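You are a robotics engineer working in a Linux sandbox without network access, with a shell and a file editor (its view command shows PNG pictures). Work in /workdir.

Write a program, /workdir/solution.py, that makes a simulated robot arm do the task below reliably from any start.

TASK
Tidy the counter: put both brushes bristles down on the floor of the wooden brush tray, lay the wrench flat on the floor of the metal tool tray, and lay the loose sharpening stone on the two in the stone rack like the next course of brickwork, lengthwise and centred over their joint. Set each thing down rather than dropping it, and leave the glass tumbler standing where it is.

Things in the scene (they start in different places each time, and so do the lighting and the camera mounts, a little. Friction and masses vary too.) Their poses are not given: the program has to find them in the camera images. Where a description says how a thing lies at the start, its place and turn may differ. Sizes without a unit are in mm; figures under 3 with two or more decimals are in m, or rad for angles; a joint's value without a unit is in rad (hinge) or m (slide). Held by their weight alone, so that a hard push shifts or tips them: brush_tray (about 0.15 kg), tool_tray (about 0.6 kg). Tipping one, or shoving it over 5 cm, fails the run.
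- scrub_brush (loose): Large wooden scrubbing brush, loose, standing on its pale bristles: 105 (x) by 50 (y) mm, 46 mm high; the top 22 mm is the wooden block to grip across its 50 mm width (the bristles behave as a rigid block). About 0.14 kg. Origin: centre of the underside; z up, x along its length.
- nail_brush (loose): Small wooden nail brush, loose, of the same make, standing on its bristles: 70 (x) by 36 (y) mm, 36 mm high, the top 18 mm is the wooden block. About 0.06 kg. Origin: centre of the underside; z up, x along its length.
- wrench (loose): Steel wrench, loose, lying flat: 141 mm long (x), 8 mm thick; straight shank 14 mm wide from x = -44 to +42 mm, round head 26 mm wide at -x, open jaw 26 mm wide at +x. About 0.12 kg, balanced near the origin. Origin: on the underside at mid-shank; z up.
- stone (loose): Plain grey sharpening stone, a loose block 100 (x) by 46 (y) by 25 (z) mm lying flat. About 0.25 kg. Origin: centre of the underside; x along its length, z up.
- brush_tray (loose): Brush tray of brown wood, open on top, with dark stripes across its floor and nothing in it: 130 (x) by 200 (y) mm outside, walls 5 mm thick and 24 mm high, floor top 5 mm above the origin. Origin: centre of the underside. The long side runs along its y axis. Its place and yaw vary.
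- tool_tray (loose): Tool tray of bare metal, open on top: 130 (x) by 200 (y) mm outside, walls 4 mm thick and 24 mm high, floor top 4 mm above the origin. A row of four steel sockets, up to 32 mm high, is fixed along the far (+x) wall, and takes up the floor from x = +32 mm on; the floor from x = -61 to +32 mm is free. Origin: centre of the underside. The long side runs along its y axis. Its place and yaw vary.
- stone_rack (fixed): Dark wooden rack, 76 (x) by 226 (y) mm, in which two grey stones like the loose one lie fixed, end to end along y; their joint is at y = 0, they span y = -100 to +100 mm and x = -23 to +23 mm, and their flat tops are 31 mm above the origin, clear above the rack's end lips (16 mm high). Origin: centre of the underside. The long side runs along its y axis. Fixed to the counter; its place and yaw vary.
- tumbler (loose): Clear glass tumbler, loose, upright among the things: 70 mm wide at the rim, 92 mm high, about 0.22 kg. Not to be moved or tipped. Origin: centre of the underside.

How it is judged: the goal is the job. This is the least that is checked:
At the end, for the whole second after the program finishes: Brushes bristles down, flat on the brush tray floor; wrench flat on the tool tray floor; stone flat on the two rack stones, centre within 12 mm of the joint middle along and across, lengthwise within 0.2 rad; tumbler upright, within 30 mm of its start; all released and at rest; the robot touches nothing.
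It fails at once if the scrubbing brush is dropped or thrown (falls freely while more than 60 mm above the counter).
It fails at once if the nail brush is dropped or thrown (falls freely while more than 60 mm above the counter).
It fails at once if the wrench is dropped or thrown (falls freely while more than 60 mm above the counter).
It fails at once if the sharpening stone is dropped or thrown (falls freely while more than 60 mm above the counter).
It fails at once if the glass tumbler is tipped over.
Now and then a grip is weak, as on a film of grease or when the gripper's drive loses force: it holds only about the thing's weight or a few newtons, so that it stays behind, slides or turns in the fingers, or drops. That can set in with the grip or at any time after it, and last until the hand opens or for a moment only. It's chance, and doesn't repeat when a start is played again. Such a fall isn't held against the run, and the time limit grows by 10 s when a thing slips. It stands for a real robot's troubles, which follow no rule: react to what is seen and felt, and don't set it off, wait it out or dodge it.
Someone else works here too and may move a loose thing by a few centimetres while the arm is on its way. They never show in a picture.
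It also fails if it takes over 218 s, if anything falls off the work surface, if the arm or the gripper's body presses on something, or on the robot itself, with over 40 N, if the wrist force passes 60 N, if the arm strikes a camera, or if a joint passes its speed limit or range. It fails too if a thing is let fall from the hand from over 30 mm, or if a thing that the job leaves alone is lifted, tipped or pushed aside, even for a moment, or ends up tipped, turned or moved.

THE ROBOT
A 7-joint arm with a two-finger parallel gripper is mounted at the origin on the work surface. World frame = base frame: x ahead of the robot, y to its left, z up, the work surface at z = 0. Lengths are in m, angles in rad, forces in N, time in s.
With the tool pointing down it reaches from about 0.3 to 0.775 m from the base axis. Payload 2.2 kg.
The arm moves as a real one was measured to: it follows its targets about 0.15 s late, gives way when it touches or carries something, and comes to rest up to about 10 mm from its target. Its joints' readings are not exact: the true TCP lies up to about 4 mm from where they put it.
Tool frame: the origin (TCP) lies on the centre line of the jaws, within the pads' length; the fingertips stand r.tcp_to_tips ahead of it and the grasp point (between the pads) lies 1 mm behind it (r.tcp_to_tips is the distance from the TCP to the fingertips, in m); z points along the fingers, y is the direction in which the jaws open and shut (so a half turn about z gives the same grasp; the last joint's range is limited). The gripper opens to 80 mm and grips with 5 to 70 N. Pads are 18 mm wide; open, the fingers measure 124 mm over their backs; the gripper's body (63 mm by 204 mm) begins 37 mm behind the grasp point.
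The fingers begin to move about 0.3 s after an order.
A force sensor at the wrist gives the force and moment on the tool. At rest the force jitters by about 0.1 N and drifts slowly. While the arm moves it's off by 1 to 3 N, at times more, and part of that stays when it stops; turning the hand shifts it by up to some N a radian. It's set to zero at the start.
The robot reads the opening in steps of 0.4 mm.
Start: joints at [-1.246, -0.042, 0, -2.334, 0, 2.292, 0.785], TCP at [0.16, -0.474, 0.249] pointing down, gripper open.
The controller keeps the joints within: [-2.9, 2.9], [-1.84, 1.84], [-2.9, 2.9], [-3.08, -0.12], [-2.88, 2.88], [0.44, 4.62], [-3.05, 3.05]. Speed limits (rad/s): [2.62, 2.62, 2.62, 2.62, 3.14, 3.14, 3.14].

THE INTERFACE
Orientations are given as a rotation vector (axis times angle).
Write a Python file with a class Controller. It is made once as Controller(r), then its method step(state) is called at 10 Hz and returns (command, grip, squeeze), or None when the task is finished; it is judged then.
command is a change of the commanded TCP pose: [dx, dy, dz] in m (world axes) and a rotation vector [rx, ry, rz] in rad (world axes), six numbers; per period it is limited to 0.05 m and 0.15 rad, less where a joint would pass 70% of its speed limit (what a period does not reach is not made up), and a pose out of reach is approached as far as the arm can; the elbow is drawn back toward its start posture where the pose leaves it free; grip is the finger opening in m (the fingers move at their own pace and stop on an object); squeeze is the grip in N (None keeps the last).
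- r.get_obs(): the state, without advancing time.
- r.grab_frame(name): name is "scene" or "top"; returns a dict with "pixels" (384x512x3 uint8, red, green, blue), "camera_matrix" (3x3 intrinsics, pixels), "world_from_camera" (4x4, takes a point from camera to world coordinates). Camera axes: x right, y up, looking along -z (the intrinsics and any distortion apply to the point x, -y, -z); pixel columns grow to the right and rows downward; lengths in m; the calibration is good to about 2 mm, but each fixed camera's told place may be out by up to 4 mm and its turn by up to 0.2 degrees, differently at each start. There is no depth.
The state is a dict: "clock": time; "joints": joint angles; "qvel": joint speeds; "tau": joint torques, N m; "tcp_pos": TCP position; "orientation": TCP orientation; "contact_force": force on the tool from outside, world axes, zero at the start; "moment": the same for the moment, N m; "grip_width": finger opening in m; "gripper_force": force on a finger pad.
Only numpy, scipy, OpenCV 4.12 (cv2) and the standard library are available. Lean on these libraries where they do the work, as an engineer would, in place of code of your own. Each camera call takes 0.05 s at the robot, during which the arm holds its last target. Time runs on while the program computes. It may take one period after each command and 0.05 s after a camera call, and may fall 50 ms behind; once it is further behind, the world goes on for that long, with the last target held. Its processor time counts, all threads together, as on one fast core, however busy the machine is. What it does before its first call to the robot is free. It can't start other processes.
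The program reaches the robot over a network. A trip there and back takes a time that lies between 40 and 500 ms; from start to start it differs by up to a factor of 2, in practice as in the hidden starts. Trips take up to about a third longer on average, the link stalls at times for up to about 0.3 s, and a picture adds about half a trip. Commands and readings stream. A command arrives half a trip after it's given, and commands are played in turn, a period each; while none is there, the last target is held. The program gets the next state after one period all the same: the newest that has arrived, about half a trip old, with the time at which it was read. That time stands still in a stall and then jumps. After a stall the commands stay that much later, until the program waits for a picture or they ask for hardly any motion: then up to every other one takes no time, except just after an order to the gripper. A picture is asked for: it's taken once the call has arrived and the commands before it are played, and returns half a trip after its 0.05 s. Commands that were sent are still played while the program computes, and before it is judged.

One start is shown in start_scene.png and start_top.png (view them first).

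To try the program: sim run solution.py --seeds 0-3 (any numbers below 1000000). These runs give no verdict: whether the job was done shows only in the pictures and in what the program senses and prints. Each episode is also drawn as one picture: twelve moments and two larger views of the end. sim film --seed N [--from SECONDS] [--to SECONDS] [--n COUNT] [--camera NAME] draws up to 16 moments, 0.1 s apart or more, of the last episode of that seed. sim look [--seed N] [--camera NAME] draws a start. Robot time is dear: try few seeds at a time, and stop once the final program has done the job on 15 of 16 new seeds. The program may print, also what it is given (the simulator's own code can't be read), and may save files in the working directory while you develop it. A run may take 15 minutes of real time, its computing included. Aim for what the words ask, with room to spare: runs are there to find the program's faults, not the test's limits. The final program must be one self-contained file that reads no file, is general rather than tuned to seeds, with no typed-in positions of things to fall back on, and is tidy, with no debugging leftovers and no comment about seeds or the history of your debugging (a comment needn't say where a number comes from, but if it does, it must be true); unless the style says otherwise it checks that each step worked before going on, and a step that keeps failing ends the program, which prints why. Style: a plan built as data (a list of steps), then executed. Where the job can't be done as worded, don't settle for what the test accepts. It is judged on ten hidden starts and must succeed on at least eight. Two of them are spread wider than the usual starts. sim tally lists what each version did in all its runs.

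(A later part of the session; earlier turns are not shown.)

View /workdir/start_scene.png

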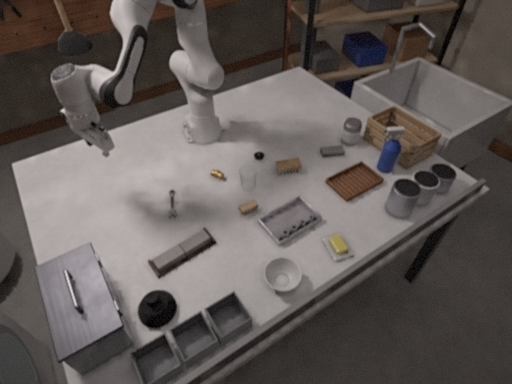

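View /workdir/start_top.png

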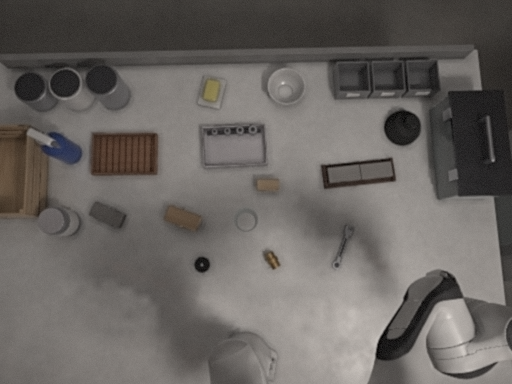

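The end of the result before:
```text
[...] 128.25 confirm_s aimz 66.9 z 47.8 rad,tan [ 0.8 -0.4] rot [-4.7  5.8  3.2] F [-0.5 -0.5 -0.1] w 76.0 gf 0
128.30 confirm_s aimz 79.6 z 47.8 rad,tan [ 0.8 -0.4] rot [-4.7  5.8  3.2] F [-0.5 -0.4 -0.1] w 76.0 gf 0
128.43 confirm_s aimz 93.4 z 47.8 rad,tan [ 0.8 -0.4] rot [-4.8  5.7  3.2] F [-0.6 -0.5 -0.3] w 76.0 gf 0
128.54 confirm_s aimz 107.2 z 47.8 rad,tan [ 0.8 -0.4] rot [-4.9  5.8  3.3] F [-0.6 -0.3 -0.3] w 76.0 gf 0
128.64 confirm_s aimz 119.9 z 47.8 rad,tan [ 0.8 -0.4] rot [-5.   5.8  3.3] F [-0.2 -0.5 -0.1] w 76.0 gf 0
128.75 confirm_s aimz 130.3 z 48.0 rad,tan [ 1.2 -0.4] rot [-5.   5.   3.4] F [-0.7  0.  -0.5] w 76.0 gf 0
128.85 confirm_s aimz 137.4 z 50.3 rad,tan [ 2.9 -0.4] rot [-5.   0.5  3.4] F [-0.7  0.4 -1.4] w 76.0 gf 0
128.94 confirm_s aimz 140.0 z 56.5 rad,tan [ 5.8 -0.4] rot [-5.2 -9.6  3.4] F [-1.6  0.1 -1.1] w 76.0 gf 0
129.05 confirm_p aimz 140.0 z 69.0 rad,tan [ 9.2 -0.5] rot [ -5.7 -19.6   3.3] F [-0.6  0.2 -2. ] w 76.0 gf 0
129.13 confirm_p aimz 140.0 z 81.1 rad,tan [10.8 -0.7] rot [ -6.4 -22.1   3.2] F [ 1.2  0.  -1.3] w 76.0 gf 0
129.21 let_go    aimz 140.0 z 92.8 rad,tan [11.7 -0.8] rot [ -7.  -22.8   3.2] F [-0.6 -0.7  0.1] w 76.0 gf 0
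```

```bash
cd /workdir; export OMP_NUM_THREADS=1 OPENBLAS_NUM_THREADS=1; cat > dev/synth.py <<'E'
import sys,pickle; sys.path.insert(0,'.')
from solution import *
D=pickle.load(open('det.pkl','rb'));rng=np.random.default_rng(0);out=[]
for i in range(200):
    T={n:Thing(n,*v) for n,v in D[i%24].items() if n not in JOBS and n!='tumbler'}
    for n in ['scrub_brush','nail_brush','wrench','stone','tumbler']:
        while 1:
            p=np.array([rng.uniform(.28,.56),rng.uniform(-.45,.45),0]);t=Thing(n,p,rng.uniform(-3.14,3.14))
            if .40<np.linalg.norm(p)<.64 and (n!='tumbler' or abs(p[1])<.37) and min(o.plan_distance(t.hull() if n!='tumbler' else p[None]).min()-(.035 if n=='tumbler' else 0) for o in T.values())>.023 and min(o.plan_distance(p) for o in T.values())>0: break
        T[n]=t
    out.append({n:(t.pos,t.yaw) for n,t in T.items()})
pickle.dump(out,open('synth.pkl','wb'))
E
python3 dev/synth.py; python3 dev/t3.py synth.pkl > synth.log; grep -c GIVEUP synth.log; grep -c '\*' synth.log; grep GIVEUP synth.log | sed 's/|.*GIVEUP//' ; grep -oE ' c[0-9.]+' synth.log | tr -d ' c' | sort -n | tail -40 | tr '\n' ' '
cat > dev/t4.py <<'E'
import sys,pickle; sys.path.insert(0,'.')
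from solution import *
import solution as S
D=pickle.load(open('det.pkl','rb'))
VV=[]
for s in range(24):
    d=pickle.load(open(f'data/s{s}.pkl','rb'));V=[View(d['top']),View(d['scene'])];sc=Scene();sc.things={n:Thing(n,*D[s][n]) for n in ("stone_rack", "brush_tray", "plug")};sc.align(V);VV.append(V)
for ex in (0,.004,.008):
  for n,a in (('scrub_brush',(.105,.05,.046,.022+ex)),('nail_brush',(.07,.036,.036,.018+ex))):
    KINDS[n]=brush(*a);L=[]
    for s in range(24):
        t=Thing(n,*D[s][n]);p,q=refine(VV[s][:1],t),refine(VV[s][1:],t);L.append([*(1e3*(q.pos-p.pos)[:2]),p.score,q.score])
    print(ex,n,np.mean(L,0).round(2),np.std(L,0).round(2))
E
python3 dev/t4.py
```

```text
7
9
15  there is no room to grip or set down: stone
24  there is no room to grip or set down: nail_brush
62  there is no room to grip or set down: scrub_brush
109  there is no room to grip or set down: scrub_brush
128  there is no room to grip or set down: nail_brush
172  there is no room to grip or set down: stone
176  there is no room to grip or set down: nail_brush
5.0 5.0 5.0 5.0 5.0 5.0 5.0 5.0 5.0 5.0 5.0 5.0 5.0 5.0 5.0 5.1 5.1 5.2 5.2 5.2 5.2 5.2 5.2 5.3 5.4 5.4 5.4 5.5 5.5 5.8 5.8 6.1 6.1 6.5 7.4 7.5 8.6 9.1 9.2 13.1 0 scrub_brush [ 3.33 -3.09  1.05  0.99] [3.02 2.24 0.03 0.04]
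0 nail_brush [ 3.33 -2.55  0.98  0.96] [1.92 2.27 0.04 0.05]
0.004 scrub_brush [ 4.01 -3.88  1.05  1.  ] [2.   2.56 0.03 0.04]
0.004 nail_brush [ 2.68 -2.48  0.98  0.96] [2.12 2.78 0.04 0.05]
0.008 scrub_brush [ 3.99 -3.97  1.04  1.  ] [1.99 2.29 0.04 0.04]
0.008 nail_brush [ 1.73 -1.91  0.97  0.95] [1.91 2.67 0.04 0.05]
```

```bash
cd /workdir; export OMP_NUM_THREADS=1 OPENBLAS_NUM_THREADS=1; python3 - <<'E'
import pickle
from solution import *
np.set_printoptions(precision=0,suppress=True,linewidth=200)
D=pickle.load(open('synth.pkl','rb'))
for i,n in [(15,'stone'),(24,'nail_brush'),(62,'scrub_brush'),(109,'scrub_brush'),(128,'nail_brush'),(172,'stone'),(176,'nail_brush')]:
    T={k:Thing(k,*v) for k,v in D[i].items()};t=T[n];ob=[v for k,v in T.items() if k!=n and k not in JOBS]
    g=grasp_options(t,ob)
    print(i,n,t.pos*1e3,round(t.yaw,1),{o.name:t.to_local(o.pos)[:2]*1e3 for o in ob if o.plan_distance(t.pos)<.16},[(round(c,1),x.offset,x.tilt) for c,x in g[:4]])
E
grep -E ' c([6-9]|1[0-9])\.' synth.log | cut -c1-330
sed -i 's/for ex in (0,.004,.008)/for ex in (.002,.004,.006)/; s/(.105,.05,.046,.022+ex)/(.105,.05,.046-ex,.022)/; s/(.07,.036,.036,.018+ex)/(.07,.036,.036-ex,.018)/' dev/t4.py; python3 dev/t4.py
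```

```text
15 stone [398. 416.   0.] -0.3 {'tool_tray': array([243., -69.]), 'bottle': array([138., 123.]), 'jar': array([-27., 114.])} []
24 nail_brush [503. -53.   0.] -2.9 {'stone_rack': array([-155., -139.]), 'tumbler': array([ 1., 85.])} []
62 scrub_brush [502. 341.   0.] -2.8 {'tool_tray': array([-116.,  155.]), 'bottle': array([-123., -119.]), 'jar': array([  42., -187.]), 'tumbler': array([22., 86.])} []
109 scrub_brush [330. 438.   0.] 1.9 {'jar': array([  -3., -127.]), 'tumbler': array([-130.,   83.])} [(np.float64(3.4), 0.04, 0.95), (np.float64(3.9), 0.033, 0.95), (np.float64(3.9), 0.04, 0.8), (np.float64(4.1), 0.04, 0.95)]
128 nail_brush [499. 368.   0.] 2.4 {'tool_tray': array([-218.,    3.]), 'tumbler': array([ -2., 105.])} []
172 stone [443. 426.   0.] 0.4 {'tool_tray': array([  91., -172.]), 'jar': array([ -9., 123.])} [(np.float64(9.1), 0.038, 0.6), (np.float64(9.7), 0.038, 0.6)]
176 nail_brush [427. 445.   0.] -3.0 {'jar': array([  24., -110.])} [(np.float64(6.5), -0.023, -0.8), (np.float64(7.2), -0.023, -0.8)]
 2 | wrenc c1.4 s0 t0.0 gap 23,15 h50 (0.6,0.0s) | scrub c1.2 s0 t0.0 gap 50,17 h50 (0.4,0.0s) | stone c0.6 s0 t0.0 gap 31,16 h61 (1.0,0.0s) | nail_* c9.2 s-23 t-0.9 gap 11,50 h50 (0.9,0.0s) | nail_ c2.4 s17 t0.0 gap 50,11 h50 (1.0,0.1s)
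 6 | wrenc c1.4 s0 t0.0 gap 46,15 h50 (0.3,0.1s) | nail_ c1.5 s0 t0.0 gap 40,12 h50 (0.7,0.0s) | stone c0.4 s0 t0.0 gap 24,16 h61 (1.4,0.0s) | scrub c8.6 s40 t0.9 gap 5,14 h80 (1.2,0.3s)
18 | wrenc c6.5 s57 t0.6 gap 14,9 h65 (0.3,0.1s) | nail_ c1.4 s0 t0.0 gap 33,12 h50 (0.6,0.0s) | scrub c0.5 s0 t0.0 gap 50,21 h50 (0.7,0.0s) | stone c0.3 s0 t0.0 gap 34,16 h76 (0.0,0.1s)
35 | wrenc c1.3 s0 t0.0 gap 18,15 h50 (0.7,0.0s) | nail_ c1.5 s0 t0.0 gap 50,12 h50 (0.4,0.1s) | scrub c0.6 s0 t0.0 gap 50,21 h65 (0.7,0.1s) | stone c7.4 s-38 t-0.8 gap 6,14 h141 (0.2,0.4s)
70 | wrenc c2.4 s0 t0.0 gap 29,12 h80 (0.6,0.2s) | scrub c1.3 s0 t0.0 gap 50,17 h50 (0.2,0.0s) | stone c0.4 s0 t0.0 gap 50,16 h61 (0.8,0.0s) | nail_ c9.1 s23 t0.9 gap 8,9 h80 (0.7,0.2s)
99 | nail_ c1.5 s0 t0.0 gap 21,12 h50 (0.6,0.0s) | scrub c0.5 s0 t0.0 gap 45,21 h65 (0.9,0.1s) | stone c0.5 s0 t0.0 gap 33,16 h61 (0.4,0.0s) | wrenc c7.5 s-57 t-0.4 gap 10,9 h100 (0.3,0.3s)
157 | wrenc c1.9 s0 t0.0 gap 14,15 h50 (0.8,0.0s) | nail_ c6.1 s-23 t-0.6 gap 8,10 h50 (0.6,0.1s) | scrub c0.5 s0 t0.0 gap 27,21 h65 (0.9,0.2s) | stone c0.6 s0 t0.0 gap 31,16 h61 (0.1,0.0s)
178 | wrenc c1.4 s0 t0.0 gap 46,15 h50 (0.5,0.0s) | nail_ c6.1 s23 t0.6 gap 7,10 h65 (0.5,0.1s) | scrub c0.5 s0 t0.0 gap 50,21 h65 (0.9,0.1s) | stone c0.4 s0 t0.0 gap 33,16 h61 (0.1,0.1s)
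181 | wrenc c1.2 s0 t0.0 gap 30,15 h50 (1.0,0.0s) | scrub c1.4 s0 t0.0 gap 50,17 h65 (0.4,0.0s) | stone c0.6 s0 t0.0 gap 50,16 h61 (1.0,0.0s) | nail_* c13.1 s-23 t-0.9 gap 5,37 h50 (0.8,0.1s) | nail_ c2.1 s17 t0.0 gap 42,11 h80 (1.4,0.2s)
0.002 scrub_brush [ 1.49 -2.16  1.05  1.  ] [3.   2.21 0.03 0.04]
0.002 nail_brush [ 1.54 -1.46  0.98  0.96] [1.85 2.24 0.04 0.05]
0.004 scrub_brush [-0.36 -0.99  1.05  1.  ] [3.02 2.36 0.03 0.04]
0.004 nail_brush [-0.19 -0.61  0.98  0.96] [1.91 2.22 0.04 0.05]
0.006 scrub_brush [-2.25 -0.05  1.05  1.  ] [3.03 2.36 0.03 0.04]
0.006 nail_brush [-2.07  0.52  0.98  0.96] [1.92 2.36 0.04 0.05]
```

```bash
cd /workdir; export OMP_NUM_THREADS=1 OPENBLAS_NUM_THREADS=1; python3 - <<'E'
s=open('solution.py').read()
def rep(a,b,n=1):
    global s
    assert s.count(a)>=1,a
    s=s.replace(a,b)
def between(a,b,new):
    global s
    i=s.index(a);j=s.index(b,i) if b else len(s);s=s[:i]+new+s[j:]
rep('from itertools import product','from functools import lru_cache\nfrom itertools import product')
rep('''    return Kind((lx, ly, height), lambda eye: box(eye, lx, ly, height - block, height),''','''    shoulder = height - 0.004  # the block's outline shows a little below its top
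    return Kind((lx, ly, height), lambda eye: box(eye, lx, ly, shoulder - block, shoulder),''')
rep('        self.light = light\n','')
between('def search(','def yaw_grid','''def search(views, name, places, yaws, rate, tries):
    """Refined fits at the places and yaws that rate(kind, places, yaw) likes most, best first."""
    scores = np.array([rate(KINDS[name], places, yaw) for yaw in yaws])
    best, best_yaw = scores.max(axis=0), yaws[scores.argmax(axis=0)]
    fits = []
    for _ in range(tries):
        j = best.argmax()
        fits.append(refine(views, Thing(name, places[j], best_yaw[j])))
        best[np.linalg.norm(places - places[j], axis=1) < 0.015] = -np.inf
    return sorted(fits, key=lambda fit: -fit.score)


''')
between('class Scene:','# ---------------------------------------------------------------- the arm','''STONE_TOLERANCE = 0.007


class Scene:
    """What is known of the things on the counter. Lists of views hold both cameras, or the scene camera alone."""

    def __init__(self):
        self.things = {}
        self.first_views = []
        self.eye_shifts = np.zeros((2, 3))

    def __getitem__(self, name):
        return self.things[name]

    def others(self, *names):
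        return [thing for name, thing in self.things.items() if name not in names]

    def imagine(self, thing):
        """A scene like this one, with the thing in a new place."""
        scene = Scene()
        scene.things = {**self.things, thing.name: thing}
        return scene

    def discover(self, views):
        """Finds everything from scratch, bringing the cameras into agreement on the way."""
        def rate(kind, places, yaw):
            return score(views[:1], kind, places, yaw, coarse=True)

        self.things, self.first_views = {}, views
        for name, kind in KINDS.items():
            yaws = yaw_grid(kind, 0, np.pi if name in SEAT_HEIGHT else kind.period)
            fits = search(views, name, self.free_places(name, self.others()), yaws, rate, 5 if kind.period else 10)
            if name in JOBS:
                fits = [fit for fit in fits if overlap(fit, [t for t in self.others() if t.name in ESSENTIAL]) < 0.008]
            if fits and fits[0].score > kind.least:
                self.things[name] = fits[0]
            if name == LANDMARKS[-1]:
                self.align_cameras()

    @staticmethod
    def free_places(name, avoid):
        places = lattice(np.arange(0.12, 0.88, 0.007), np.arange(-0.6, 0.6, 0.007), [0])
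        radius = np.linalg.norm(places, axis=1)
        places = places[(radius > 0.22) & (radius < (0.8 if name in ESSENTIAL else 1.0))]
        for other in avoid:
            places = places[other.plan_distance(places) > 0.4 * min(KINDS[name].size[:2])]
        return places

    def shift_cameras(self, shifts):
        self.eye_shifts += shifts
        for view, shift in zip(self.first_views, shifts):
            view.eye += shift

    def align_cameras(self):
        """Shifts the cameras so that they agree on the landmarks, trusting the top camera a little more."""
        top, side = self.first_views
        gaps = [refine([side], self[name]).pos - refine([top], self[name]).pos
                for name in LANDMARKS if name in self.things]
        if gaps:
            self.shift_cameras(np.outer([0.4, -0.6], np.mean(gaps, axis=0)))
            self.things = {name: refine(self.first_views, thing) for name, thing in self.things.items()}

    def align_with_arm(self, released):
        """Shifts cameras and things so that things are seen where the jaws, which centred them, let them go."""
        axes, misses = [], []
        for felt in released:
            jaw_axis = rot_z(felt.yaw)[:, 1]
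            miss = (felt.pos - self[felt.name].pos) @ jaw_axis
            if abs(miss) < 0.013 and abs(wrap_half(felt.yaw - self[felt.name].yaw)) < 0.1:
                axes.append(jaw_axis)
                misses.append(miss)
        if axes:
            shift = np.linalg.lstsq(np.vstack([axes, 0.5 * np.eye(3)]), [*misses, 0, 0, 0], rcond=None)[0]
            self.shift_cameras(np.array([shift, shift]))
            self.things = {name: replace(thing, pos=thing.pos + shift) for name, thing in self.things.items()}

    def newcomers(self, views, name, places, yaws, tries):
        """Fits of the thing, best first, leaving out look-alikes that were there from the start."""
        before = self.first_views[-len(views):]

        def rate(kind, places, yaw):
            now, then = (score(pictures[:1], kind, places, yaw, coarse=True) for pictures in (views, before))
            return now - 0.5 * np.maximum(then, 0)

        return [fit for fit in search(views, name, places, yaws, rate, tries)
                if fit.score > max(fit.kind.least, refine(before, fit, 0.002).score + 0.1)]

    def follow(self, views, name):
        """Updates a thing near its last known place. Returns "seen", "moved", "hidden" or "lost"."""
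        old = self[name]
        share = visible_share(views, old)
        if share < LEAST_VISIBLE:
            return "hidden"
        new, moved = refine(views, old, 0.005), False
        for fit in self.newcomers(views, name, square(old.pos, 0.07, 21), yaw_grid(old.kind, old.yaw, 1.6), 3):
            distinct = gap_between(fit, old) > 0.011 or abs(fit.yaw - old.yaw) > 0.2
            fits_in = overlap(fit, self.others(name)) < overlap(old, self.others(name)) + 0.01
            if distinct and fits_in and (fit.score > new.score + 0.06 or gap_between(fit, new) < 0.004):
                new, moved = fit, True
                break
        if new.score < 0.8 * old.kind.least:
            return "lost"
        if moved or share > 1.7:
            self.things[name] = new
        return "moved" if moved else "seen"

    def recover(self, views, name):
        """Looks all over the counter for a thing that has fallen. Returns whether it was found."""
        kind, eye = KINDS[name], views[0].eye
        places = self.free_places(name, self.others(name, *SEAT_HEIGHT))
        for seat, height in SEAT_HEIGHT.items():
            places[self[seat].plan_distance(places) < 0, 2] = height
        fits = self.newcomers(views, name, places, yaw_grid(kind, 0, kind.period), 8)
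        for fit in fits[:2]:
            if min(other.distance(fit.hull()).min() for other in self.others(name)) < -0.003:
                for rise in (0.01, 0.02, 0.03):  # it seems to be propped on something
                    along_ray = rise * (eye - fit.pos) / (eye - fit.pos)[2]
                    fits.append(refine(views, replace(fit, pos=fit.pos + along_ray), 0.004))
        last = refine(views, self[name], 0.005)
        if last.score > kind.least:
            fits.append(last)
        if fits:
            self.things[name] = max(fits, key=lambda fit: fit.score)
        return bool(fits)

    def in_place(self, name):
        thing, seat = self[name], self[JOBS[name]]
        if abs(thing.pos[2] - SEAT_HEIGHT[seat.name]) > 0.002:
            return False
        if name == "stone":
            return (np.abs(seat.to_local(thing.pos)[:2]).max() < STONE_TOLERANCE
                    and abs(wrap_half(thing.yaw - seat.yaw - np.pi / 2)) < 0.1)
        neighbours = [self[other] for other in JOBS if other != name]
        return (seat.plan_distance(thing.pos) < 0 and seat.distance(thing.hull()).min() > -0.0015
                and overlap(thing, neighbours) < 0.005)


''')
rep('TOUCHABLE = {','LANDMARKS = ("stone_rack", "brush_tray", "plug")  # sharp in both cameras\nTOUCHABLE = {')
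rep('def hand_shells(','@lru_cache(maxsize=64)\ndef hand_shells(')
rep(', 0.8, -0.8, 0.95, -0.95)',', 0.8, -0.8)')
between('def spare_options(','def best_setting','')
between('Transfer = namedtuple','def at_height','''Transfer = namedtuple("Transfer", "cost grasp goal")
Push = namedtuple("Push", "cost start end goal")


def plan_transfer(scene, name, hand):
    """The cheapest way to take the thing to where it belongs; its cost is infinite if there is none."""
    thing, obstacles = scene[name], scene.others(name)
    seats = seat_options(scene, name)
    best = Transfer(np.inf, None, None)
    for grasp_cost, grasp in grasp_options(thing, obstacles)[:12]:
        if not seats or grasp_cost + seats[0][0] > best.cost - 0.7:
            break
        for half_turns in range(-4, 5):
            turned = replace(grasp, half_turns=half_turns)
            start = turned.hand(thing)
            if abs(roll_joint(start)) < 2.6 and reachable(start, obstacles):
                setting_cost, goal = best_setting(turned, start, seats, obstacles)
                cost = grasp_cost + setting_cost + 0.1 * abs(start[3] - hand[3])
                if cost < best.cost:
                    best = Transfer(cost, turned, goal)
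    return best


def plan_push(scene, name, hand):
    """The cheapest way to slide a hemmed-in block, with closed fingers, to where it can be gripped."""
    thing, obstacles = scene[name], scene.others(name)
    best = Push(np.inf, None, None, None)
    if name == "wrench" or thing.pos[2] > 0:
        return best
    options = []
    for quarter, distance in product(range(4), (0.04, 0.06, 0.08, 0.1)):
        heading = thing.yaw + quarter * np.pi / 2
        forward = rot_z(heading)[:, 0]
        goal = replace(thing, pos=thing.pos + distance * forward)
        behind = thing.pos - (thing.kind.size[quarter % 2] / 2 + 0.016) * forward + up(0.017)
        yaw = hand[3] + wrap_half(heading + np.pi / 2 - hand[3])  # the hand's long side lies along the stroke
        start, end = (np.r_[behind + travel * forward, yaw, 0] for travel in (-0.014, distance))
        if abs(roll_joint(start)) > 2.5:
            start[3] = end[3] = yaw + np.pi * np.sign(roll_joint(start))
        swept = [np.vstack([hand_points(pose, 0) for pose in np.linspace(start, end, 4)]),
                 np.vstack([thing.hull() + share * distance * forward for share in (0.3, 0.6, 1)])]
        cost = 10 * distance + sum(tightness(gap) for points in swept for gap in clearances(points, obstacles))
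        if cost < np.inf and np.hypot(*goal.pos[:2]) > 0.33 and abs(goal.pos[1]) < 0.48:
            grasps = grasp_options(goal, obstacles)
            options += [(cost + grasps[0][0], Push(cost, start, end, goal))] if grasps else []
    for _, push in sorted(options, key=lambda option: option[0])[:3]:
        if reachable(push.start, obstacles) and reachable(push.end, obstacles):
            cost = push.cost + plan_transfer(scene.imagine(push.goal), name, hand).cost
            if cost < best.cost:
                best = push._replace(cost=cost)
    return best


''')
between('def transfer_steps(','# ---------------------------------------------------------------- execution','''def approach_steps(thing, pose, opening):
    """The steps that bring the fingertips to just above the thing, on their way down to the pose."""
    return [
        Step("set_opening", (opening,)),
        Step("travel", (at_height(pose, HOVER_HEIGHT),)),
        Step("confirm_scene", (thing.name,)),
        Step("lower", (at_height(pose, thing.pos[2] + thing.kind.size[2] + 0.03),)),
        Step("confirm_scene", (thing.name,)),
    ]


def transfer_steps(thing, transfer):
    pick = transfer.grasp.hand(thing)
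    return approach_steps(thing, pick, transfer.grasp.opening) + [
        Step("reach_surface" if thing.name == "wrench" else "reach", (pick,)),
        Step("grip", (thing.name, transfer)),
        Step("carry"),
        Step("confirm_goal"),
        Step("set_down"),
        Step("release"),
        Step("rise"),
        Step("confirm_placed", (thing.name,)),
    ]


def push_steps(thing, push):
    return approach_steps(thing, push.start, 0.002) + [
        Step("reach", (push.start,)),
        Step("push", (push,)),
        Step("survey"),
    ]


def plan_next(scene, pending, hand):
    """The name of the pending thing to handle next and the steps for it; things in the open come first."""
    options = []
    for name in pending:
        transfer = plan_transfer(scene, name, hand)
        if transfer.cost < EASY_COST:
            return name, transfer_steps(scene[name], transfer)
        if transfer.cost < np.inf:
            options.append((transfer.cost, name, transfer_steps(scene[name], transfer)))
        push = plan_push(scene, name, hand)
        if push.cost < np.inf:
            options.append((push.cost + PUSH_COST, name, push_steps(scene[name], push)))
        if options and min(option[0] for option in options) < BEARABLE_COST:
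            break
    if not options:
        raise GiveUp(f"there is no room to grip or set down: {', '.join(pending)}")
    return min(options, key=lambda option: option[0])[1:]


''')
rep('HOVER_HEIGHT = 0.14\n','''HOVER_HEIGHT = 0.14
EASY_COST = 4.5       # a transfer cheaper than this is made without weighing a push
PUSH_COST = 2.5       # what a push costs on top of its tightness and the transfer after it
BEARABLE_COST = 7     # above this, other things are tried first in case that makes room
''')
between('class StepFailed','class Arm:','')
rep('''Step = namedtuple(''','''class StepFailed(Exception):
    """A check failed; the job goes on after a fresh look."""


class PlanOutdated(Exception):
    """Something was moved; the job goes on with a fresh plan."""


class GiveUp(Exception):
    """The job cannot be finished."""


Step = namedtuple(''')
rep('planning\n\nclass','planning\n\n\nclass')
# arm
rep('''        self.opening, self.squeeze = MAX_OPENING, SQUEEZE
''','''        self.opening = MAX_OPENING
        self.climb = 0                # whether the last vertical move went up (1) or down (-1)
        self.trim = np.zeros(6)       # sum of the feedback corrections in force
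        self.allowance = np.zeros(6)  # trim plus the allowance for friction, as last commanded
''')
between('    def command(self','    def caught_up','''    def command(self, aim, trim=True):
        """Moves the aim and works off the arm's standing error, allowing for trims still on their way."""
        change = np.r_[aim[:3] - self.aim[:3], rotation_between(hand_rotation(self.aim), hand_rotation(aim))]
        self.aim = np.array(aim)
        self.recent_aims.append(self.aim)
        correction = np.zeros(6)
        if np.abs(change[:2]).max() > 0.002:  # what was learnt in one place does not hold in the next
            self.climb *= 0.8
            self.trim *= 0.8
        elif trim:
            left = self.error() - np.sum(self.recent_trims, axis=0)
            limit = np.repeat([0.003, 0.01], 3)
            correction = np.clip(np.repeat([0.35, 0.12], 3) * left, -limit, limit) * self.steady()
        self.recent_trims.append(correction)
        self.trim += correction
        # Joint friction swings the hand outwards as it rises and inwards as it sinks.
        outward, sideways, _ = rot_z(np.arctan2(aim[1], aim[0])).T
        allowance = self.trim + self.climb * np.r_[-0.005 * outward, 0.013 * sideways]
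        change += allowance - self.allowance
        self.allowance = allowance
        return change, self.opening, SQUEEZE

''')
rep('''        share = np.linspace(0, 1, int(marks''','''        if abs(moves[:, 2].sum()) > 0.012 and np.abs(moves[:, :2]).sum() < 0.005:
            self.climb = np.sign(moves[:, 2].sum())
        share = np.linspace(0, 1, int(marks''')
between('    def touch_down(','class Controller','''    def touch_down(self, lowest):
        """Creeps down until something pushes back or the TCP is at `lowest`, then eases off. True if it touched."""
        forces = deque([self.lift_force] * 14, 14)
        touched = False
        while not touched and self.state["tcp_pos"][2] > lowest and self.error()[2] > -0.025:
            yield self.command(at_height(self.aim, self.aim[2] - CREEP_SPEED * PERIOD))
            forces.append(self.lift_force)
            touched = min(forces[-1], forces[-2]) - np.median(list(forces)[:6]) > 3.5
        yield self.command(at_height(self.aim, self.state["tcp_pos"][2] - 0.002), trim=False)
        return touched


''')
rep('STIFFNESS = 1000       # N/m, of the arm pressing down\n','')
rep('TIME_LIMIT = 218\n','LAST_START = 193       # s; after this there is no time for another transfer\n')
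rep('''        self.program = self.run()''','''        self.released = []     # things as the jaws let them go, since the last survey
        self.program = self.run()''')
rep('''            self.report(f"giving up: {reason}")
            yield from self.rise()''','''            self.report(f"giving up: {reason}")
            with suppress(StepFailed):
                yield from self.let_go()
            yield from self.rise()
            yield from self.arm.wait(5)''')
rep('from dataclasses','from contextlib import suppress\nfrom dataclasses')
between('        transfers = {}\n','    # ---- looking','''        if self.arm.state["clock"] > LAST_START:
            raise GiveUp(f"there is no time left for: {', '.join(pending)}")
        return plan_next(self.scene, pending, self.arm.aim)

''')
between('    def look(','    def discover(self):','''    def look(self, both=False):
        """Views with the robot masked out: from the scene camera or, averaging two from the top, from both."""
        yield from self.arm.wait(2, trim=True)
        views = []
        for camera, count, shift in zip(("top", "scene"), (2 * both, 1), self.scene.eye_shifts):
            if count:
                views.append(View([self.robot.grab_frame(camera) for _ in range(count)]))
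                views[-1].eye += shift
        self.arm.caught_up(self.robot.get_obs())
        for view in views:
            hide_robot(view, self.arm.state)
        return views

''')
rep('look(top=2)','look(both=True)');rep('look(top=0)','look()')
rep('''                self.strayed.discard(name)
''','''                self.strayed.discard(name)
        self.scene.align_with_arm(self.released)
        self.released = []
''')
rep('''        near = [other for other in (*JOBS, "tumbler") if gap_between(self.scene[other], self.scene[name]) < 0.22]
''','''        near = [other for other in JOBS if other == name
                or (gap_between(self.scene[other], self.scene[name]) < 0.22 and not self.scene.in_place(other))]
''')
rep('''("brush_tray", "tool_tray", *JOBS, "tumbler")
                 if other != name and gap_between(self.scene[other], transfer.goal) < 0.2]''','''("brush_tray", "tool_tray") if gap_between(self.scene[other], transfer.goal) < 0.2]''')
rep('''            seats = (seat_options if transfer.final else spare_options)(self.scene, name)
            _, goal = best_setting(grasp, self.arm.aim, seats, self.scene.others(name))''','''            _, goal = best_setting(grasp, self.arm.aim, seat_options(self.scene, name), self.scene.others(name))''')
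between('    def confirm_placed','    # ---- moving','''    def confirm_placed(self, name):
        views = yield from self.look()
        if self.scene.follow(views, name) == "lost" or not self.scene.in_place(name):
            raise StepFailed("it does not lie as it should")
        self.report(f"{name} set down")

''')
rep('def reach_table','def reach_surface')
rep('touch_down(pose[2] - 0.04)','touch_down(pose[2] - 0.035)')
rep('''        yield from self.arm.follow(at_height(self.arm.aim, self.arm.aim[2] + 0.002), LIFT_SPEED, trim=False)
''','''        yield from self.arm.follow(at_height(self.arm.aim, self.arm.aim[2] + 0.0015), LIFT_SPEED, trim=False)

    def push(self, push):
        """Slides a thing along the counter with the back of a finger, then backs off."""
        free = self.arm.state["contact_force"]

        def check():
            if np.linalg.norm(self.arm.state["contact_force"] - free) > 12:
                raise StepFailed("it does not slide freely")
        self.strayed.add(push.goal.name)
        yield from self.arm.follow(push.end, REACH_SPEED, check)
        yield from self.arm.settle(0.006, check)
        back = (push.start - push.end) / np.linalg.norm(push.start - push.end)
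        yield from self.arm.follow(push.end + 0.018 * back, REACH_SPEED)
        self.scene.things[push.goal.name] = push.goal
        self.strayed.discard(push.goal.name)
        self.report(f"{push.goal.name} slid clear of its neighbours")
''')
rep('arm.opening, arm.squeeze = 0, SQUEEZE','arm.opening = 0')
rep('''> 0.6 * SQUEEZE''','''> 0.5 * SQUEEZE''')
between('        touched = yield from self.arm.touch_down(end[2] - 0.03)','    def open_fingers','''        yield from self.arm.touch_down(end[2] - 0.008)  # in a weak grip it slides up before the touch is felt
        self.check_hold()

    def release(self):
        name, transfer = self.held
        felt = transfer.grasp.held(name, self.arm.pose)
        lying = replace(felt, pos=np.r_[felt.pos[:2], transfer.goal.pos[2]])
        self.scene.things[name] = lying
        self.held = None
        yield from self.open_fingers(transfer.grasp.opening)
        if felt.pos[2] - lying.pos[2] > 0.009:
            self.strayed.add(name)
            raise StepFailed("it came to rest too high")
        self.released = [thing for thing in self.released if thing.name != name] + [lying]

''')
rep('''            yield from arm.touch_down(-0.02)
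            yield from self.release()
            self.strayed.add(name)''','''            yield from arm.touch_down(self.held[1].grasp.height - 0.008)
            self.strayed.add(name)
            with suppress(StepFailed):
                yield from self.release()''')
open('solution.py','w').write(s)

t=open('dev/t3.py').read()
t=t.replace("class A: aim=","class A: state={'clock':0}; aim=").replace("{'' if tr.final else '*'}","")
t=t.replace("        tr=[p for","""        if any(p.action=='push' for p in pl):
            pu=pl[-2].args[0]; out+=f' | PUSH {n} k{pu.cost:.1f} d{1e3*gap_between(pu.goal,c.scene[n]):.0f} ({time.process_time()-t:.1f}s)'; c.scene.things[n]=pu.goal; A.aim=pu.end; continue
        tr=[p for""")
open('dev/t3.py','w').write(t)
t=open('dev/log.py').read().replace(' final {a[1].final}','').replace('reach_table','reach_surface')
t=t.replace("        s.scene.follow=follow\n","""        s.scene.follow=follow
        a0=s.scene.align_with_arm
        def al(r):
            e=s.scene.eye_shifts.copy(); a0(r); sc=s.scene
            s.notes.append(f"   shift {np.round(1e3*(sc.eye_shifts-e)[0],1)} stone-in-rack {np.round(1e3*sc['stone_rack'].to_local(sc['stone'].pos),1)} {wrap_half(sc['stone'].yaw-sc['stone_rack'].yaw-np.pi/2):.2f}")
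        s.scene.align_with_arm=al
""")
open('dev/log.py','w').write(t)
E
python3 dev/t1.py solution | head -25 | cut -c1-30,85-112,135-200 | grep -e '-[01]\.'; python3 dev/t3.py | grep -E 'PUSH|GIVE| c([4-9]|1[0-9])\.';  python3 dev/t3.py synth.pkl > synth.log; grep -c GIVEUP synth.log; grep -c PUSH synth.log; grep -E 'GIVEUP| c([6-9]|1[0-9])\.' synth.log; grep -oE 'PUSH[^|]*' synth.log
```

```text
 1 | wrenc c1.4 s0 t0.0 gap 23,15 h50 (0.5,0.0s) | PUSH nail_brush k2.3 d60 (1.4s) | nail_ c1.6 s9 t0.0 gap 22,12 h50 (0.4,0.0s) | scrub c1.6 s-40 t0.0 gap 19,21 h65 (0.7,0.1s) | stone c0.5 s0 t0.0 gap 50,16 h61 (0.1,0.0s)
10 | wrenc c4.2 s57 t0.0 gap 14,10 h80 (0.4,0.2s) | nail_ c1.4 s0 t0.0 gap 50,12 h50 (0.5,0.0s) | scrub c0.5 s0 t0.0 gap 50,21 h65 (0.7,0.1s) | stone c2.6 s38 t0.4 gap 18,15 h61 (0.1,0.0s)
12 | wrenc c1.4 s0 t0.0 gap 24,15 h80 (0.6,0.2s) | nail_ c1.5 s0 t0.0 gap 50,12 h50 (0.2,0.0s) | PUSH scrub_brush k1.7 d40 (2.4s) | scrub c1.4 s33 t0.0 gap 17,21 h65 (0.8,0.1s) | stone c0.5 s0 t0.0 gap 42,16 h61 (0.1,0.0s)
17 | wrenc c4.5 s-57 t0.0 gap 14,10 h65 (0.1,0.1s) | nail_ c2.2 s-9 t0.0 gap 15,12 h50 (0.3,0.0s) | scrub c0.7 s0 t0.0 gap 50,21 h50 (0.7,0.0s) | stone c0.6 s0 t0.0 gap 44,16 h61 (0.1,0.0s)
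20 | wrenc c1.2 s0 t0.0 gap 23,15 h50 (0.5,0.0s) | nail_ c4.1 s-17 t-0.6 gap 14,10 h50 (0.3,0.0s) | scrub c0.6 s-12 t0.0 gap 19,21 h50 (0.7,0.0s) | stone c0.4 s0 t0.0 gap 50,16 h76 (0.0,0.1s)
21 | wrenc c4.7 s57 t0.2 gap 20,9 h50 (0.4,0.0s) | nail_ c1.4 s0 t0.0 gap 50,12 h50 (0.3,0.0s) | scrub c0.5 s0 t0.0 gap 49,21 h65 (0.8,0.1s) | stone c1.7 s-12 t0.0 gap 15,16 h61 (0.1,0.0s)
22 | wrenc c1.5 s0 t0.0 gap 27,15 h50 (0.6,0.0s) | nail_ c1.5 s0 t0.0 gap 40,12 h50 (0.5,0.0s) | scrub c4.3 s-40 t-0.6 gap 11,20 h80 (0.7,0.2s) | stone c0.3 s0 t0.0 gap 34,16 h61 (0.1,0.0s)
6
21
18 | wrenc c6.5 s57 t0.6 gap 14,9 h65 (0.3,0.1s) | nail_ c1.4 s0 t0.0 gap 33,12 h50 (0.5,0.0s) | scrub c0.5 s0 t0.0 gap 50,21 h50 (0.8,0.0s) | stone c0.3 s0 t0.0 gap 34,16 h76 (0.0,0.1s)
36 | wrenc c1.4 s0 t0.0 gap 29,15 h50 (0.4,0.0s) | nail_ c1.6 s0 t0.0 gap 26,12 h50 (0.4,0.0s) | scrub c0.5 s0 t0.0 gap 50,21 h50 (0.7,0.0s) GIVEUP there is no room to grip or set down: stone
40 | wrenc c1.5 s0 t0.0 gap 41,15 h80 (0.4,0.3s) | nail_ c1.5 s0 t0.0 gap 32,12 h50 (0.5,0.0s) | scrub c0.5 s0 t0.0 gap 50,21 h50 (0.7,0.0s) GIVEUP there is no room to grip or set down: stone
47 | wrenc c1.2 s0 t0.0 gap 33,15 h50 (0.9,0.0s) | nail_ c1.8 s17 t0.0 gap 18,12 h50 (0.7,0.2s) | scrub c0.6 s0 t0.0 gap 50,21 h65 (0.9,0.2s) GIVEUP there is no room to grip or set down: stone
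52 | wrenc c6.0 s-15 t0.0 gap 48,6 h50 (0.6,0.1s) | nail_ c4.3 s23 t0.8 gap 19,10 h50 (0.1,0.0s) | scrub c0.5 s0 t0.0 gap 50,21 h50 (0.9,0.0s) | stone c0.5 s0 t0.0 gap 38,16 h61 (0.1,0.0s)
82 | wrenc c1.4 s0 t0.0 gap 25,15 h50 (0.3,0.0s) | nail_ c1.5 s0 t0.0 gap 50,12 h130 (0.5,0.5s) | PUSH scrub_brush k1.3 d60 (3.0s) | scrub c0.6 s12 t0.0 gap 29,21 h65 (1.1,0.1s) GIVEUP there is no room to grip or set down: stone
99 | nail_ c1.5 s0 t0.0 gap 21,12 h50 (0.5,0.0s) | scrub c0.5 s0 t0.0 gap 45,21 h65 (1.0,0.1s) | stone c0.5 s0 t0.0 gap 33,16 h61 (0.3,0.0s) | wrenc c7.5 s-57 t-0.4 gap 10,9 h100 (0.3,0.3s)
164 | wrenc c1.3 s0 t0.0 gap 30,15 h50 (0.6,0.0s) | nail_ c1.6 s9 t0.0 gap 21,12 h50 (0.2,0.1s) | scrub c0.6 s0 t0.0 gap 48,21 h65 (0.7,0.1s) GIVEUP there is no room to grip or set down: stone
185 | wrenc c1.2 s0 t0.0 gap 50,15 h50 (0.6,0.0s) | nail_ c1.8 s0 t0.0 gap 34,12 h50 (0.3,0.0s) | scrub c0.5 s0 t0.0 gap 35,21 h65 (0.8,0.1s) GIVEUP there is no room to grip or set down: stone
PUSH nail_brush k2.4 d80 (1.6s) 
PUSH nail_brush k2.1 d60 (1.8s) 
PUSH scrub_brush k1.9 d80 (2.3s) 
PUSH stone k1.9 d100 (0.8s) 
PUSH nail_brush k2.5 d100 (0.8s) 
PUSH stone k1.4 d80 (0.6s) 
PUSH scrub_brush k1.8 d100 (3.0s) 
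PUSH nail_brush k2.2 d80 (1.1s) 
PUSH scrub_brush k1.3 d60 (3.0s) 
PUSH scrub_brush k2.3 d40 (1.7s) 
PUSH scrub_brush k1.6 d60 (2.2s) 
PUSH nail_brush k2.3 d80 (1.0s) 
PUSH nail_brush k2.0 d60 (1.3s) 
PUSH nail_brush k2.2 d60 (1.8s) 
PUSH stone k1.7 d100 (0.6s) 
PUSH nail_brush k2.1 d60 (1.2s) 
PUSH nail_brush k2.3 d80 (1.4s) 
PUSH scrub_brush k2.0 d100 (2.2s) 
PUSH nail_brush k2.9 d80 (1.3s) 
PUSH stone k1.3 d80 (0.5s) 
PUSH scrub_brush k1.5 d80 (2.3s)
```

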